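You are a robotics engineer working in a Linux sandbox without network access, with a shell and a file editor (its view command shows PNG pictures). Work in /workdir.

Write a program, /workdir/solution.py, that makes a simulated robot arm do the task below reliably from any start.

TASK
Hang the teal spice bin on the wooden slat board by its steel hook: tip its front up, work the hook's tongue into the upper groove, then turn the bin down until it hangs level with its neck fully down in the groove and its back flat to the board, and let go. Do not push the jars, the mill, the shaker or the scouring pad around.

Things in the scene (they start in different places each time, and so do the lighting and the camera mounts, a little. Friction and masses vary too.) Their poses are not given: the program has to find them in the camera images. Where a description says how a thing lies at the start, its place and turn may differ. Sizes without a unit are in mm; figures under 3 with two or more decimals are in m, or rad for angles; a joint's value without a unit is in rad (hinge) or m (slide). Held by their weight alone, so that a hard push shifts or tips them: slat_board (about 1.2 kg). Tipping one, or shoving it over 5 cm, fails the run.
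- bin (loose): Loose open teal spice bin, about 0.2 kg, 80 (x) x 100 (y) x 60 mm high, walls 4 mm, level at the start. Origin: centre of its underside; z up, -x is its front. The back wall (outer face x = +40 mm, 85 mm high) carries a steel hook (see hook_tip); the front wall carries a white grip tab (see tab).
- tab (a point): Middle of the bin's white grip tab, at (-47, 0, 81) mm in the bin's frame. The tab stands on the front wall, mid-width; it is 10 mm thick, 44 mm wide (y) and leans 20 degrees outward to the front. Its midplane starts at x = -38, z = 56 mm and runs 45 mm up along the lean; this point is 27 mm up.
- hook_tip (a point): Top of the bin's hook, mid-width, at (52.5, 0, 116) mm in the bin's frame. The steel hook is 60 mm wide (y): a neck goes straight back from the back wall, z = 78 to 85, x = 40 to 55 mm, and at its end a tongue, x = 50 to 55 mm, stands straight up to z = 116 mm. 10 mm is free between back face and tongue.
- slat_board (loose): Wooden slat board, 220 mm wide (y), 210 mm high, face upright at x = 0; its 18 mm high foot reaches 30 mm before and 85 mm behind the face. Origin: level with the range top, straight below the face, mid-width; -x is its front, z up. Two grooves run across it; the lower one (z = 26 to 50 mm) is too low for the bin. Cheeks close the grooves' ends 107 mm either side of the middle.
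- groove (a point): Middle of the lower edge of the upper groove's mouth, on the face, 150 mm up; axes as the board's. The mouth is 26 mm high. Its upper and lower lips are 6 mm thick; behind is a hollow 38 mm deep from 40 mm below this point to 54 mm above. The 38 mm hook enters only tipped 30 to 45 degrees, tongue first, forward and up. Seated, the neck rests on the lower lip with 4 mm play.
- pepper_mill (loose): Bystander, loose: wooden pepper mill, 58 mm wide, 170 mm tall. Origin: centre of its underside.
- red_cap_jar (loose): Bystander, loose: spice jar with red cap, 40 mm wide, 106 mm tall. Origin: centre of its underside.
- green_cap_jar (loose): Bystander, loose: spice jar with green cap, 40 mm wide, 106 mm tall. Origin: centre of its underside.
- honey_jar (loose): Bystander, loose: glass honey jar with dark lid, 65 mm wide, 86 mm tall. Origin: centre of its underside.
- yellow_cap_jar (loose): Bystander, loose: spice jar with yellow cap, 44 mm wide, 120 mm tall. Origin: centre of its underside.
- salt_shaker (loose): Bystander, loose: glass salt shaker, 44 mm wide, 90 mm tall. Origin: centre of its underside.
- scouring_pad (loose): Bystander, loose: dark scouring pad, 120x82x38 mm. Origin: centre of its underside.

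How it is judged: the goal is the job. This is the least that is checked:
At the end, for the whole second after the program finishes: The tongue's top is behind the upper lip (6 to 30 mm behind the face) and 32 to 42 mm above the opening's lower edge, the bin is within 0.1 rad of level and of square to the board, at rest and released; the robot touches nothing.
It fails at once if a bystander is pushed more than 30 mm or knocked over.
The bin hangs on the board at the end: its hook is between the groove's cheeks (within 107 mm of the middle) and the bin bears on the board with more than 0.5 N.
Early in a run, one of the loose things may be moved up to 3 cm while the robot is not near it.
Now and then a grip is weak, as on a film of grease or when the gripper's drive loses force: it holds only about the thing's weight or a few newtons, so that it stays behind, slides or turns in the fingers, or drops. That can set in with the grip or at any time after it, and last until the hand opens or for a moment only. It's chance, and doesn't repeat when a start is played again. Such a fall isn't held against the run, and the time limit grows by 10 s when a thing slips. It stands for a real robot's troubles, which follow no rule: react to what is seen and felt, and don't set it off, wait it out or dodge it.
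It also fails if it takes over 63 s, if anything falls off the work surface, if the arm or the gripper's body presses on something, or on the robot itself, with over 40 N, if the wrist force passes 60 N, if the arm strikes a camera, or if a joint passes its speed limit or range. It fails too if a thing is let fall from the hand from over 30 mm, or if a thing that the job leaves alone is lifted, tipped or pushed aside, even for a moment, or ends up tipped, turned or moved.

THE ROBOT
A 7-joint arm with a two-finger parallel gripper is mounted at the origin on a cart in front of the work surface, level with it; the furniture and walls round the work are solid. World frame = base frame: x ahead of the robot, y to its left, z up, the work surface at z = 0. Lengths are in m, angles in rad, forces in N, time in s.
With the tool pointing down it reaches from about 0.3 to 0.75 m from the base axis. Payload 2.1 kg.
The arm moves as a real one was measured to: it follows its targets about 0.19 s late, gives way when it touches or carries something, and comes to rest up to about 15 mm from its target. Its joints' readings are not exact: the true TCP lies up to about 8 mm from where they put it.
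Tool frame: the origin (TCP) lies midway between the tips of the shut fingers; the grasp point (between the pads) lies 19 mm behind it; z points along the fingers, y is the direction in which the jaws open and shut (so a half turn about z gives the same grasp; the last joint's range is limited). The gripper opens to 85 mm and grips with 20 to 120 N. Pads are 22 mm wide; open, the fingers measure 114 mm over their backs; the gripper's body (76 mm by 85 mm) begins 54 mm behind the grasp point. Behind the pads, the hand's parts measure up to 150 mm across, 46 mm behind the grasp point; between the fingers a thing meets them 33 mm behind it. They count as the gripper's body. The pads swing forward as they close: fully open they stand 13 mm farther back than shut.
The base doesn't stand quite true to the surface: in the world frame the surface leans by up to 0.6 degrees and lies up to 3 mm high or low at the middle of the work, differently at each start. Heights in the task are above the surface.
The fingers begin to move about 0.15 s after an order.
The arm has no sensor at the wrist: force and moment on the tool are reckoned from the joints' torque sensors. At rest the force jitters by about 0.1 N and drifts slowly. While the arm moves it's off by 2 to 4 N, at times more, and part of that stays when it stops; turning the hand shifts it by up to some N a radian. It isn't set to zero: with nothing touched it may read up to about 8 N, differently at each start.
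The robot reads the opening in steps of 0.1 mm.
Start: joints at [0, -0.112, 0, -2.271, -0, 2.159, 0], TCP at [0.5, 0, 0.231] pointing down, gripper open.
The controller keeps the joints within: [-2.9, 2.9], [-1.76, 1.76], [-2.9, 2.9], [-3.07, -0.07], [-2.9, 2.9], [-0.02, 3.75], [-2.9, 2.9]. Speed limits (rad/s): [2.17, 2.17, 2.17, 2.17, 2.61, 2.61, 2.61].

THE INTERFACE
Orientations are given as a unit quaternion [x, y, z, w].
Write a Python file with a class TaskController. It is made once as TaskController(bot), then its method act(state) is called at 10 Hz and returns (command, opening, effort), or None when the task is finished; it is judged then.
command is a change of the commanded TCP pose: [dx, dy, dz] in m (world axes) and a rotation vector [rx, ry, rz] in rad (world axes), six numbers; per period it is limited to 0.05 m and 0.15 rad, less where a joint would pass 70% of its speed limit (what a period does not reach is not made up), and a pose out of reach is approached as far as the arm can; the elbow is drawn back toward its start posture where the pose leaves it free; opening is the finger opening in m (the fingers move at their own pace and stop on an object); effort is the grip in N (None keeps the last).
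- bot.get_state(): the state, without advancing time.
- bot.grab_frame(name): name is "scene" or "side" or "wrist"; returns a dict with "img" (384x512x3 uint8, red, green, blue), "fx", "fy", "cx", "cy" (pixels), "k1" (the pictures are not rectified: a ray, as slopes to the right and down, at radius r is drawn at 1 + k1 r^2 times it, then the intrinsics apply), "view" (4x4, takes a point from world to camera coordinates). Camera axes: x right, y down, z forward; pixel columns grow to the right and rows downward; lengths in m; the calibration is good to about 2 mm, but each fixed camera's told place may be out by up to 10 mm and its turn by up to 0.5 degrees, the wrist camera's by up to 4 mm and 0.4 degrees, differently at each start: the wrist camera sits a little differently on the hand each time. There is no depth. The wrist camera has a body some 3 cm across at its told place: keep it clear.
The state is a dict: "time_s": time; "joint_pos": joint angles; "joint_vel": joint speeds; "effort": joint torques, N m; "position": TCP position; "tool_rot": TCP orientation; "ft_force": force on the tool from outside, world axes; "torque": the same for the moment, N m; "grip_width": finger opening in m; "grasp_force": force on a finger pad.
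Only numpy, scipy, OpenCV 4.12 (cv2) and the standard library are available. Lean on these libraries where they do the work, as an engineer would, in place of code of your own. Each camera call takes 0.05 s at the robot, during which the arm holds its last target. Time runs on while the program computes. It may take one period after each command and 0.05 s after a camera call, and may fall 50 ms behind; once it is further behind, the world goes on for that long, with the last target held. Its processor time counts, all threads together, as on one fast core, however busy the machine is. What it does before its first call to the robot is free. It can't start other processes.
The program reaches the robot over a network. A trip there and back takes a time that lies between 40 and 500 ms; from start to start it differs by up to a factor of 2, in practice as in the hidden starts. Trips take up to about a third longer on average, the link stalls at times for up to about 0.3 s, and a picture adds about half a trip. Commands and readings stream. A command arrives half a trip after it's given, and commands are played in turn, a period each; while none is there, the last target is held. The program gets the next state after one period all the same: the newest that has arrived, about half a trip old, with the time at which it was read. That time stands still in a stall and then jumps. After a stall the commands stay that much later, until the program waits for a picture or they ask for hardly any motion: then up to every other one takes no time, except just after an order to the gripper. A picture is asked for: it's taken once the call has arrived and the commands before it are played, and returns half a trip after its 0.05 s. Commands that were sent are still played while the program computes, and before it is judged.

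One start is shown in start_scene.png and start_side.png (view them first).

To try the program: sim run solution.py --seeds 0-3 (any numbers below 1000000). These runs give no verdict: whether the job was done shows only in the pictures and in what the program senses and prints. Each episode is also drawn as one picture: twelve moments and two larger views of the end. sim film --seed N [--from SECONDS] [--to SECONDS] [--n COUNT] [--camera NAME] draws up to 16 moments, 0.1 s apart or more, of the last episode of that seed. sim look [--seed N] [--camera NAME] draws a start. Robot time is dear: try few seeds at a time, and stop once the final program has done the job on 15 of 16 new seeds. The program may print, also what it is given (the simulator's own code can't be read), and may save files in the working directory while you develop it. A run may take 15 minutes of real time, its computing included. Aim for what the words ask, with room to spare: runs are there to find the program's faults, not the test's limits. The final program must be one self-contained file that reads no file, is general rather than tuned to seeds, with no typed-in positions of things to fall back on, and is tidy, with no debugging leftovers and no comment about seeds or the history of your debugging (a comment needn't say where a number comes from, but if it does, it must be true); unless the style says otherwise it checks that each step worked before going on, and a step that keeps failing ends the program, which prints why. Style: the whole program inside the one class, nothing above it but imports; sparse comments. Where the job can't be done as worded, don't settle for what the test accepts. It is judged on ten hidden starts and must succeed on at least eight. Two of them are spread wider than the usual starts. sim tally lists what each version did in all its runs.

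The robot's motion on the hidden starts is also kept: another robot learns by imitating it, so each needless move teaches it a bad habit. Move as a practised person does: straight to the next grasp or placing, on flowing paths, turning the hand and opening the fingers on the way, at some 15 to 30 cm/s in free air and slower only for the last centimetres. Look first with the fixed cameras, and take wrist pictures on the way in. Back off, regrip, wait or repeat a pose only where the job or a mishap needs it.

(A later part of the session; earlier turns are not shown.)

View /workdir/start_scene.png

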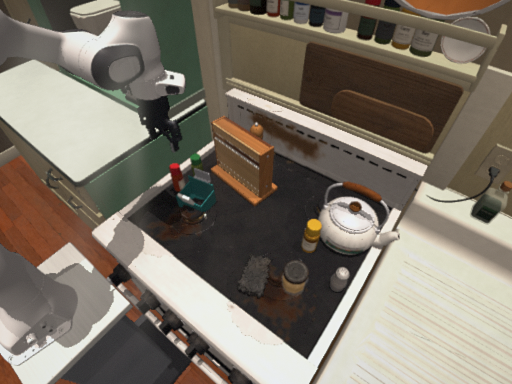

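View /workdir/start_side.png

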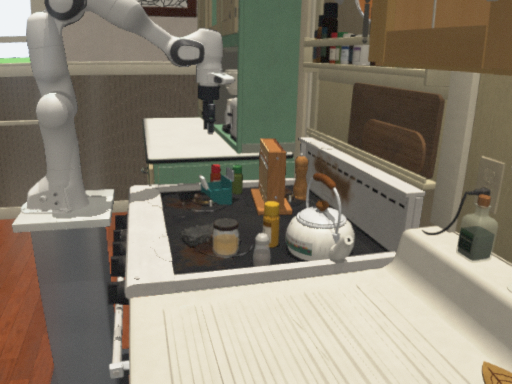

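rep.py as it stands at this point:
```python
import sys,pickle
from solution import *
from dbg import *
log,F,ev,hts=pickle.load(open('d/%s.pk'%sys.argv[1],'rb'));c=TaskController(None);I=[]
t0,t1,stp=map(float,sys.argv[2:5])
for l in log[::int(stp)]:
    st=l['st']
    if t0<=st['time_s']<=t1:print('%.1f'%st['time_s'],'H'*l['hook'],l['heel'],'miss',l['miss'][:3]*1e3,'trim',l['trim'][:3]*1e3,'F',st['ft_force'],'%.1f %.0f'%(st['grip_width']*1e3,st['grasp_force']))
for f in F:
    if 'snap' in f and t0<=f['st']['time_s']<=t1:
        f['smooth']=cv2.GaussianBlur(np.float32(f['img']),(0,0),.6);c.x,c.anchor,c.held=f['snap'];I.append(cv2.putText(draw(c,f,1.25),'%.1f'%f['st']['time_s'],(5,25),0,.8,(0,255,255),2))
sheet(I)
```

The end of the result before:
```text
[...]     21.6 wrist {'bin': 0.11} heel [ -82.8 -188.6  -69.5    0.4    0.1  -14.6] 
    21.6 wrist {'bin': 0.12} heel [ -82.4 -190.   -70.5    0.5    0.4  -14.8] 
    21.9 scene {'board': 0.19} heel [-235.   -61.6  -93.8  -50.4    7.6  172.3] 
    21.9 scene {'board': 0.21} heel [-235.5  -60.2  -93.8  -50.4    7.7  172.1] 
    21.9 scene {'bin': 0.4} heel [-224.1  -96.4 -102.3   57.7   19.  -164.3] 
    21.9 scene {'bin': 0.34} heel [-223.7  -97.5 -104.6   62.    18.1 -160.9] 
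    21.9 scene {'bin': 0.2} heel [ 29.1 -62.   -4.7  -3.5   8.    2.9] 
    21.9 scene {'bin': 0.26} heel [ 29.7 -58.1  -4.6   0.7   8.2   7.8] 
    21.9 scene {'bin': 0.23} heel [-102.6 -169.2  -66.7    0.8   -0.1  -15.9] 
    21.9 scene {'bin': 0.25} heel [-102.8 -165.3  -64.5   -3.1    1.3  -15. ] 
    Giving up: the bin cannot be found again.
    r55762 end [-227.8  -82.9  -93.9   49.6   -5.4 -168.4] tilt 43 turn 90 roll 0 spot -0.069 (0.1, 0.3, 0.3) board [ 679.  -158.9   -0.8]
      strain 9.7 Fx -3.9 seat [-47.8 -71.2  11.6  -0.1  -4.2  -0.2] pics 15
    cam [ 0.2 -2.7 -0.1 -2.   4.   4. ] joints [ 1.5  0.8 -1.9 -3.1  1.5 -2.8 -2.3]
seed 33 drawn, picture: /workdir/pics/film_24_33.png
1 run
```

```bash
cd /workdir && export OMP_NUM_THREADS=1; python3 rep.py r57016 5.5 9 1;python3 rep.py r55762 11 23 1; sim film --seed 33 --from 11.6 --to 20.6 --n 16 --camera side; sim tally | tail -3
```

View /workdir/pics/part_3_33.png

```text
5.7  [-76.  -18.2 -70.4  -0.2  -1.6  -6.1] miss [0.6 2.2 2.1] trim [-0.3 -1.1 -1.3] F [1.  3.3 1.3] 9.0 79
5.8  [-76.1 -18.2 -70.5  -0.2  -1.6  -6.1] miss [0.6 2.2 2.1] trim [-0.3 -0.9 -1.1] F [1.1 3.2 1.3] 9.0 79
5.9  [-59.5 -19.5 -67.   -0.1   1.4  -5.5] miss [0.6 2.2 2.1] trim [-0.3 -0.9 -1.1] F [ 0.5  4.2 -2.5] 10.4 0
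6.5  [-61.9 -19.  -67.9  -0.1   1.5  -5.5] miss [ -5.   -0.7 -17.4] trim [-0.7 -1.  -1.5] F [ 3.3  1.8 -0.8] 12.5 0
6.7  [-62.7 -18.9 -68.7  -0.1   1.6  -5.5] miss [ -7.6   0.3 -13.8] trim [-1.2 -0.9 -2. ] F [ 3.3  1.7 -0.3] 12.5 0
6.8  [-65.9 -18.2 -70.9   0.2   1.6  -5.6] miss [ -4.5  -0.9 -11.6] trim [-1.8 -1.1 -2.6] F [5.7 2.2 2.4] 12.5 0
6.8  [-73.3 -18.4 -73.4   0.5   0.2  -5.9] miss [-2.5  0.1 -1. ] trim [-1.8 -1.1 -2.6] F [4.1 3.3 0.1] 10.0 0
7.0  [-77.7 -19.4 -73.4   0.2  -0.9  -5.8] miss [2.5 0.6 0.5] trim [-1.8 -1.1 -2.6] F [ 1.5  3.7 -1.4] 0.1 0
7.0  [-74.9 -20.5 -69.4   0.   -1.3  -5.8] miss [-0.1  1.8 -1. ] trim [-1.8 -1.1 -2.6] F [4.1 4.4 0.8] 0.0 0
7.2  [-74.9 -20.5 -69.4   0.   -1.3  -5.8] miss [ 0.   1.7 -0.9] trim [-1.8 -1.1 -2.6] F [ 3.3  4.  -0.3] 0.0 0
7.2  [-74.9 -20.5 -69.4   0.   -1.3  -5.8] miss [ 0.4  1.6 -0.3] trim [-1.8 -1.1 -2.6] F [3.1 4.2 0.2] 0.0 0
7.3  [-74.9 -20.5 -69.4   0.   -1.3  -5.8] miss [ 0.4  1.6 -0.4] trim [-1.8 -1.1 -2.6] F [2.9 4.1 0.4] 2.5 0
7.5  [-74.9 -20.5 -69.4   0.   -1.3  -5.8] miss [ 0.4  1.6 -0.4] trim [-1.8 -1.1 -2.6] F [2.8 3.9 0.4] 17.1 0
7.5  [-74.9 -20.5 -69.4   0.   -1.3  -5.8] miss [ 0.4  1.5 -0.4] trim [-1.7 -0.9 -2.7] F [2.9 3.8 0.5] 32.0 0
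7.7  [-74.9 -20.5 -69.4   0.   -1.3  -5.8] miss [0.1 1.3 0.1] trim [-1.7 -0.7 -2.7] F [2.8 3.7 0.3] 40.0 0
7.7  [-74.9 -20.5 -69.4   0.   -1.3  -5.8] miss [-0.1  1.   0.3] trim [-1.7 -0.7 -2.6] F [2.6 3.5 0.4] 40.0 0
7.8  [-74.9 -20.5 -69.4   0.   -1.3  -5.8] miss [-0.7  1.5  2.4] trim [-1.7 -0.6 -2.5] F [ 3.1  3.8 -0.1] 40.0 0
8.0  [-74.9 -20.5 -69.4   0.   -1.3  -5.8] miss [-2.3  3.   7. ] trim [-1.9 -0.4 -2.3] F [ 3.2  3.8 -1.5] 40.0 0
8.0  [-74.9 -20.5 -69.4   0.   -1.3  -5.8] miss [-4.2  3.6  9.7] trim [-2.1 -0.2 -2.1] F [ 3.   3.6 -0.8] 40.0 0
8.1  [-74.9 -20.5 -69.4   0.   -1.3  -5.8] miss [-5.   3.6  8.7] trim [-2.5  0.1 -1.7] F [ 2.6  3.3 -1.3] 40.0 0
8.2  [-74.9 -20.5 -69.4   0.   -1.3  -5.8] miss [-3.8  3.2  4.5] trim [-3.   0.5 -1.2] F [ 1.9  3.4 -1.2] 40.0 0
8.3  [-74.9 -20.5 -69.4   0.   -1.3  -5.8] miss [-1.9  2.4  1.3] trim [-3.   0.5 -1.2] F [ 1.1  2.9 -1.6] 40.0 0
8.4  [-55.9 -19.1 -70.7  -0.1  -0.6  -5.1] miss [-1.9  2.4  1.3] trim [-3.   0.5 -1.2] F [ 2.   3.1 -0.4] 40.0 0
11.1 H [ -6.9 -68.3  -2.3  -0.   43.   -0.1] miss [-0.3 -0.8  0.6] trim [-0.9 -2.   1.5] F [ 1.7  1.4 -3.3] 9.0 78
11.2 H [ -5.9 -68.2  -0.9   0.1  43.   -0.2] miss [-0.2 -1.   0.5] trim [-1.  -2.2  1.6] F [ 1.6  1.7 -3.4] 9.0 78
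11.3 H [ -4.9 -68.3   0.5   0.2  43.   -0.2] miss [-0.1 -1.   0.4] trim [-1.  -2.3  1.7] F [ 1.7  2.1 -3.3] 9.0 78
11.4 H [ -3.9 -68.3   1.8   0.2  43.   -0.2] miss [ 0.2 -1.   0.2] trim [-0.9 -2.4  1.7] F [ 0.7  2.1 -3.4] 9.0 78
11.5 H [ -2.6 -68.3   2.6   0.1  42.8  -0.2] miss [ 0.2 -0.9  0.2] trim [-0.9 -2.6  1.7] F [ 0.5  2.2 -3.2] 9.0 78
11.6 H [  1.6 -68.2   2.7   0.2  41.9  -0.2] miss [-1.6 -0.9  0.8] trim [-1.1 -2.7  1.8] F [ 1.   1.1 -2.3] 9.0 78
11.7 H [  5.  -68.1   2.5   0.2  40.8  -0.2] miss [-3.7 -0.8  1.6] trim [-1.6 -2.8  2. ] F [ 1.   0.4 -1.5] 9.0 78
11.8 H [  6.  -68.4   2.9   0.2  39.8  -0.2] miss [-4.  -0.5  1.6] trim [-2.1 -2.9  2.2] F [0.6 0.  0.4] 10.7 2
11.9 H [  7.6 -68.2  -0.7  -0.1  34.9   0.1] miss [-4.  -0.5  1.6] trim [-2.1 -2.9  2.2] F [ 0.5  0.6 -0.5] 10.8 1
12.2 H [  6.3 -68.2  -0.1  -0.1  34.    0.1] miss [-1.6  0.4 -0.1] trim [-2.3 -2.8  2.2] F [ 2.9 -0.5 -0.8] 10.8 3
12.3 H [  4.2 -68.2   0.6  -0.1  33.8   0.1] miss [ 0.9 -0.1  0.3] trim [-2.2 -2.8  2.3] F [ 1.7 -0.2 -1. ] 10.8 1
12.4 H [  5.2 -69.1   3.6  -0.2  33.2  -0. ] miss [ 0.8  0.2 -0.3] trim [-2.1 -2.8  2.2] F [ 1.2  0.  -1.4] 10.8 1
12.5 H [  8.6 -70.3   8.9  -0.3  31.8  -0.2] miss [-1.2  1.  -2.6] trim [-2.3 -2.7  2. ] F [ 2.1 -0.5 -1. ] 10.8 1
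12.6 H [ 10.1 -70.   10.4  -0.1  30.3  -0.2] miss [-2.1  0.8 -4.2] trim [-2.5 -2.6  1.6] F [ 1.8 -0.1  0.6] 10.8 1
12.7 H [  9.5 -69.4   8.5  -0.   28.7  -0.1] miss [-0.9  0.3 -2.7] trim [-2.6 -2.6  1.3] F [0.4 0.7 1.6] 10.8 5
12.8 H [  9.6 -69.7   8.8   0.   26.6  -0.1] miss [-0.3  0.5 -3.2] trim [-2.6 -2.5  0.9] F [-0.7  0.3  7.5] 7.8 82
12.9 H [ 11.7 -69.8  13.8   0.1  23.8  -0.1] miss [-1.3  0.7 -7.3] trim [-2.7 -2.4  0.5] F [ 2.5 -0.   2.9] 7.6 78
13.0 H [ 11.2 -69.8  13.2   0.1  21.8  -0.1] miss [-0.1  0.7 -6.8] trim [-2.8 -2.4  0.1] F [1.1 0.3 4.2] 7.6 78
13.1 H [ 10.8 -69.7  12.4   0.1  20.1  -0.1] miss [ 0.6  0.5 -6.3] trim [-2.7 -2.3 -0.4] F [0.3 1.1 5.2] 7.6 79
13.2 H [ 10.7 -69.6  12.7   0.1  18.3  -0. ] miss [ 1.   0.4 -6.6] trim [-2.6 -2.3 -0.8] F [1.1 0.6 4.2] 7.6 79
13.3 H [ 10.5 -69.6  12.8   0.1  16.5  -0. ] miss [ 1.4  0.4 -6.8] trim [-2.4 -2.2 -1.2] F [-0.1  0.   4.6] 7.6 79
13.4 H [ 10.3 -69.6  12.8   0.1  14.6  -0. ] miss [ 1.8  0.4 -6.6] trim [-2.2 -2.2 -1.7] F [0.1 0.  5.6] 7.6 79
13.5 H [ 10.6 -69.6  12.8   0.   12.8   0. ] miss [ 1.8  0.4 -6.6] trim [-2.  -2.1 -2.1] F [0.1 0.1 5.8] 7.6 79
13.6 H [ 11.  -69.8  12.7   0.   11.1   0. ] miss [ 1.6  0.6 -6.8] trim [-1.9 -2.1 -2.5] F [-0.7  0.4  5.3] 7.6 79
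13.7 H [ 11.7 -69.8  12.7   0.    9.1   0. ] miss [ 1.1  0.7 -6.6] trim [-1.8 -2.  -3. ] F [-0.3  0.8  5.1] 7.6 79
13.8 H [ 12.1 -69.9  12.6   0.    7.3   0. ] miss [ 0.7  0.9 -7. ] trim [-1.7 -1.9 -3.5] F [-0.2 -0.6  5.3] 7.6 80
13.9  [ 11.9 -70.2  12.5  -0.    5.4   0.1] miss [ 1.1  1.2 -7. ] trim [-1.5 -1.7 -4.1] F [-0.9 -0.   5.7] 7.6 80
14.0  [ 11.6 -70.3  12.6  -0.    3.7   0.2] miss [ 1.7  1.4 -7.2] trim [-1.3 -1.6 -4.4] F [-2.5  0.9  6.1] 7.6 80
14.1  [ 11.5 -70.4  12.4  -0.2   2.4   0.3] miss [ 2.3  1.6 -5.1] trim [-1.2 -1.5 -4.7] F [-3.4  0.7  6.4] 7.6 80
14.2  [ 12.2 -70.7  13.1  -0.3   2.4   0.3] miss [ 1.5  2.1 -4.1] trim [-1.1 -1.3 -5. ] F [-2.2  0.8  4.8] 7.6 80
14.3  [ 12.6 -69.9  13.7  -0.4   4.5   0.4] miss [ 0.9  1.4 -4.1] trim [-1.  -1.2 -5.4] F [-0.3 -1.9  2. ] 7.6 79
14.4  [ 13.4 -69.4  14.4  -0.2   8.    0.2] miss [-0.3  0.8 -4.5] trim [-1.  -1.1 -5.8] F [ 1.2 -0.6  1. ] 7.6 78
14.5  [ 13.9 -69.3  13.5   0.   11.    0.1] miss [-1.1  0.5 -3.8] trim [-1.1 -1.  -6.1] F [ 2.  -1.   2.1] 7.6 79
14.6  [ 14.  -69.4  11.5   0.2  13.5  -0. ] miss [-1.4  0.5 -2.8] trim [-1.2 -1.  -6.4] F [0.  0.7 4.1] 7.6 80
14.7  [ 14.2 -69.5  11.3   0.2  15.7  -0.1] miss [-1.7  0.5 -2.6] trim [-1.4 -0.9 -6.7] F [0.3 0.5 3.8] 7.6 80
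14.8  [ 14.4 -69.5  11.7   0.2  17.7  -0.1] miss [-2.1  0.6 -2.9] trim [-1.6 -0.9 -7. ] F [ 0.9 -0.1  2.1] 7.6 79
14.9  [ 14.6 -69.6  11.5   0.2  19.9  -0.1] miss [-2.6  0.7 -2.7] trim [-1.9 -0.8 -7.3] F [0.9 0.8 1.8] 7.6 79
15.0  [ 14.6 -69.6  11.1   0.2  22.1  -0.1] miss [-3.2  0.8 -2.5] trim [-2.2 -0.7 -7.5] F [ 0.9 -0.6  3.2] 7.6 79
15.1  [ 14.6 -69.7  10.8   0.2  24.3  -0.1] miss [-3.8  0.9 -2.2] trim [-2.6 -0.6 -7.8] F [1.6 0.5 3.7] 7.6 80
15.2  [ 14.6 -69.7  10.6   0.2  26.2  -0.1] miss [-4.3  1.  -2.2] trim [-3.1 -0.5 -8. ] F [ 1.7 -0.1  4. ] 7.6 80
15.3  [ 14.5 -69.7  10.3   0.2  27.9  -0.1] miss [-4.9  1.1 -2. ] trim [-3.5 -0.4 -8.2] F [1.7 0.9 3.3] 7.6 80
15.4  [ 14.4 -69.7   9.9   0.2  29.8  -0.1] miss [-5.6  1.2 -1.8] trim [-3.8 -0.3 -8.3] F [ 2.3 -0.2  3.5] 7.6 80
15.5  [ 14.  -69.7   9.8   0.1  31.8  -0. ] miss [-6.2  1.3 -1.8] trim [-4.2 -0.2 -8.5] F [ 4.1 -0.7  3. ] 7.6 80
15.6  [ 13.6 -69.6   9.9   0.1  33.8   0. ] miss [-6.9  1.4 -1.8] trim [-4.7  0.  -8.7] F [ 3.8 -0.8  2.6] 7.6 80
15.7  [ 12.2 -69.4   9.9   0.1  36.4   0.1] miss [-7.   1.4 -2. ] trim [-5.2  0.2 -9. ] F [ 4.2 -0.4  2.6] 7.6 81
15.8  [ 10.9 -69.3   9.4   0.2  38.7   0.1] miss [-7.3  1.3 -2.1] trim [-5.7  0.4 -9.3] F [ 3.6 -1.1  3.9] 7.6 82
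15.9  [ 10.  -69.2   8.1   0.2  40.5   0. ] miss [-8.1  1.3 -2.8] trim [-6.3  0.5 -9.6] F [4.2 0.1 4.5] 7.6 84
16.0  [  9.  -69.2   6.8   0.1  41.7  -0. ] miss [-9.2  1.3 -2.2] trim [-6.8  0.7 -9.9] F [4.8 0.7 6.2] 7.6 87
16.1  [  7.8 -69.2   5.3   0.   42.4  -0. ] miss [-11.    1.4  -2.4] trim [ -7.3   0.9 -10.2] F [4.3 1.  8.5] 7.6 90
16.2  [  7.1 -69.2   4.7  -0.   42.3  -0. ] miss [-12.7   1.4  -4.5] trim [ -7.8   1.1 -10.7] F [ 5.2  0.7 10.3] 7.6 92
16.3  [  6.5 -69.3   4.2  -0.2  41.8   0. ] miss [-14.2   1.7  -6.3] trim [ -8.3   1.3 -11.2] F [ 7.1 -0.2 11.1] 7.6 93
16.4  [  5.  -69.2   3.7  -0.2  41.2   0.1] miss [-15.1   1.7  -8. ] trim [ -8.8   1.5 -11.7] F [ 7.8 -0.7 11.1] 7.6 94
16.5  [  1.8 -69.    2.9  -0.3  41.1   0.1] miss [-15.5   1.6  -9.4] trim [ -9.3   1.7 -12. ] F [ 8.2 -1.1 11.4] 7.6 96
16.6  [ -2.1 -69.    1.7  -0.3  40.9   0.1] miss [-15.6   1.5 -10.3] trim [ -9.7   1.8 -12. ] F [ 9.1 -0.6 11.6] 7.6 99
16.7  [ -6.1 -69.    0.9  -0.3  40.8   0.1] miss [-15.6   1.5 -10.9] trim [-10.2   2.  -12. ] F [ 9.3 -0.1 11.9] 7.6 101
16.8  [ -9.5 -69.    0.5  -0.3  40.6   0.1] miss [-16.7   1.5 -11.7] trim [-10.7   2.2 -12. ] F [ 9.7  0.  11.6] 7.6 102
16.9  [-15.  -69.    0.   -0.3  40.6   0. ] miss [-16.5   1.5 -12.4] trim [-11.3   2.4 -12. ] F [ 9.4 -0.  11.9] 7.6 104
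17.0  [-20.9 -68.9  -0.1  -0.3  40.6  -0. ] miss [-15.7   1.2 -13.3] trim [-11.7   2.6 -12. ] F [ 8.6 -0.3 12.4] 7.6 104
17.1  [-25.1 -68.9  -0.1  -0.3  40.7  -0.1] miss [-15.1   1.1 -14. ] trim [-11.9   2.6 -12. ] F [ 7.7 -0.4 11.5] 7.6 104
17.2  [-28.4 -68.8  -0.1  -0.3  40.6  -0.1] miss [-13.2   0.8 -14.3] trim [-11.9   2.6 -12. ] F [ 8.  -0.2 11.1] 7.6 104
17.3  [-29.4 -68.9  -0.1  -0.3  40.4  -0.1] miss [-15.5   1.  -17.3] trim [-12.    2.6 -12. ] F [ 7.8 -0.1 13. ] 7.6 104
17.4  [-30.1 -69.5  -1.   -0.4  39.5  -0.1] miss [-22.6   2.2 -23.9] trim [-12.    2.7 -12. ] F [ 7.7 -0.6 14.6] 7.6 106
17.5  [-30.4 -69.9  -1.4  -0.5  37.7  -0.2] miss [-31.5   3.3 -33.5] trim [-12.    2.7 -12. ] F [ 8.3 -0.4 13.8] 7.6 106
17.6  [-32.5 -70.   -1.3  -0.5  35.5  -0.4] miss [-38.3   3.8 -45.2] trim [-12.    2.9 -12. ] F [ 8.1  0.1 14. ] 7.6 106
17.7  [-36.  -69.8  -1.1  -0.4  33.1  -0.5] miss [-41.6   3.8 -56.5] trim [-12.    3.3 -12. ] F [ 8.3  0.2 13.5] 7.6 104
17.8  [-39.4 -69.6  -0.9  -0.2  30.2  -0.5] miss [-41.9   3.5 -64.7] trim [-12.    3.7 -12. ] F [ 8.7  0.1 14.4] 7.6 103
17.9  [-41.2 -69.6  -0.7  -0.1  27.   -0.6] miss [-41.2   3.3 -68.4] trim [-12.    3.9 -12. ] F [ 8.9 -0.3 15.8] 7.6 103
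18.0  [-41.7 -69.4  -0.5  -0.   23.3  -0.5] miss [-39.5   3.  -66. ] trim [-12.    4.1 -12. ] F [ 7.2 -1.2 14.4] 7.6 102
18.1  [-41.7 -69.2  -0.5   0.   19.5  -0.5] miss [-37.5   2.8 -64.6] trim [-12.    4.3 -12. ] F [ 5.9 -0.5 14.9] 7.6 102
18.2  [-40.6 -68.9  -0.5   0.1  14.8  -0.5] miss [-36.7   2.5 -67.9] trim [-12.    4.6 -12. ] F [ 7.6 -1.4 16.5] 7.6 101
18.3  [-39.1 -68.1  -1.8   0.3   9.4  -0.6] miss [-36.9   1.5 -70.7] trim [-12.    4.6 -12. ] F [ 1.6  3.5 32.8] 7.6 107
18.4  [-37.2 -69.8   4.    0.2   3.8  -0.7] miss [-38.1   3.1 -77.9] trim [-12.    4.6 -12. ] F [-2.8  2.8 41.1] 7.6 95
18.5  [-40.5 -69.5  11.3   0.3  -1.3  -0.4] miss [-35.2   3.  -80.9] trim [-12.    4.6 -12. ] F [-6.8  1.7 41.3] 7.6 85
18.6  [-47.8 -71.2  11.6  -0.1  -4.2  -0.2] miss [-28.3   4.5 -76.2] trim [-12.    4.6 -12. ] F [-9.1  2.7 40.3] 7.6 88
18.7  [-59.8 -74.    1.9  -1.1  -4.4  -0.2] miss [-16.    6.3 -66.3] trim [-12.    4.6 -12. ] F [-10.    1.9  35.4] 7.6 109
18.8  [-59.8 -74.    1.9  -1.1  -4.4  -0.2] miss [-11.4   6.6 -61.5] trim [-12.    4.6 -12. ] F [-8.5  1.7 33.6] 7.6 120
18.9  [-59.8 -74.    1.9  -1.1  -4.4  -0.2] miss [-11.3   6.7 -60.3] trim [-12.    4.6 -12. ] F [-6.1  1.2 33.5] 7.6 121
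19.0  [-59.8 -74.    1.9  -1.1  -4.4  -0.2] miss [-12.    6.8 -60. ] trim [-12.    4.6 -12. ] F [-7.   1.2 32.9] 7.6 121
19.1  [-59.8 -74.    1.9  -1.1  -4.4  -0.2] miss [ -6.8   4.3 -49.2] trim [-12.    4.6 -12. ] F [ 1.4 -1.6  8.2] 19.7 2
19.2  [-59.8 -74.    1.9  -1.1  -4.4  -0.2] miss [  5.   -1.3 -21.7] trim [-11.5   4.4 -12. ] F [0.5 0.4 2. ] 34.6 0
19.3  [-59.8 -74.    1.9  -1.1  -4.4  -0.2] miss [14.9 -6.   3.7] trim [-11.1   4.1 -11.7] F [-15.1   2.2  17.6] 40.0 22
19.4  [-59.8 -74.    1.9  -1.1  -4.4  -0.2] miss [14.1 -2.7  4.5] trim [-10.9   3.9 -11.4] F [-1.4  0.8  5.5] 40.0 4
19.5  [-59.8 -74.    1.9  -1.1  -4.4  -0.2] miss [12.7 -2.5  6.1] trim [-10.7   3.8 -11.2] F [-1.2  0.8  3. ] 40.0 3
19.6  [-59.8 -74.    1.9  -1.1  -4.4  -0.2] miss [ 9.8 -2.1 13.3] trim [-10.4   3.7 -11. ] F [-0.6  1.   0.1] 40.0 1
19.7  [-59.8 -74.    1.9  -1.1  -4.4  -0.2] miss [ 8.  -3.3 19.8] trim [-10.2   3.5 -10.8] F [-0.3  1.1 -1.3] 40.0 0
19.8  [-59.8 -74.    1.9  -1.1  -4.4  -0.2] miss [ 5.8 -4.  20.5] trim [ -9.9   3.1 -10.4] F [ 1.7  0.6 -0.4] 40.0 0
19.9  [-59.8 -74.    1.9  -1.1  -4.4  -0.2] miss [ 5.3 -5.1 17.9] trim [-9.3  2.6 -9.9] F [ 0.7  0.6 -0.2] 40.0 0
20.0  [-59.8 -74.    1.9  -1.1  -4.4  -0.2] miss [ 6.5 -6.3 14. ] trim [-9.3  2.6 -9.9] F [-0.5  0.8  0.7] 40.0 0
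20.1  [-227.8  -82.9  -93.9   49.6   -5.4 -168.4] miss [ 6.5 -6.3 14. ] trim [-9.3  2.6 -9.9] F [0.5 0.8 0.3] 40.0 0
21.0  [-227.8  -82.9  -93.9   49.6   -5.4 -168.4] miss [17.8 -6.6 13.4] trim [-9.2  2.5 -9.8] F [-1.9 -2.6  1.1] 40.0 1
21.1  [-227.8  -82.9  -93.9   49.6   -5.4 -168.4] miss [17.7 -6.5 13.2] trim [-9.2  2.4 -9.7] F [-3.1 -2.   0.1] 40.0 2
21.1  [-227.8  -82.9  -93.9   49.6   -5.4 -168.4] miss [17.  -5.2 17.7] trim [-8.9  2.2 -9.5] F [-3.1 -1.2 -3.6] 40.0 1
21.3  [-227.8  -82.9  -93.9   49.6   -5.4 -168.4] miss [17.  -5.2 17.7] trim [-8.9  2.2 -9.5] F [-1.2  0.4 -1.9] 40.0 0
picture: /workdir/pics/part_3_33.png
version 11, dev.py: 1 runs, on seeds 12; peak wrist force 4 N, highest fall 0 mm, largest shift of a thing to be left alone 1 mm
version 12, dev.py: 1 runs, on seeds 33; peak wrist force 42 N, highest fall 14 mm, largest shift of a thing to be left alone 170 mm
The program as it stands hasn't run.
```

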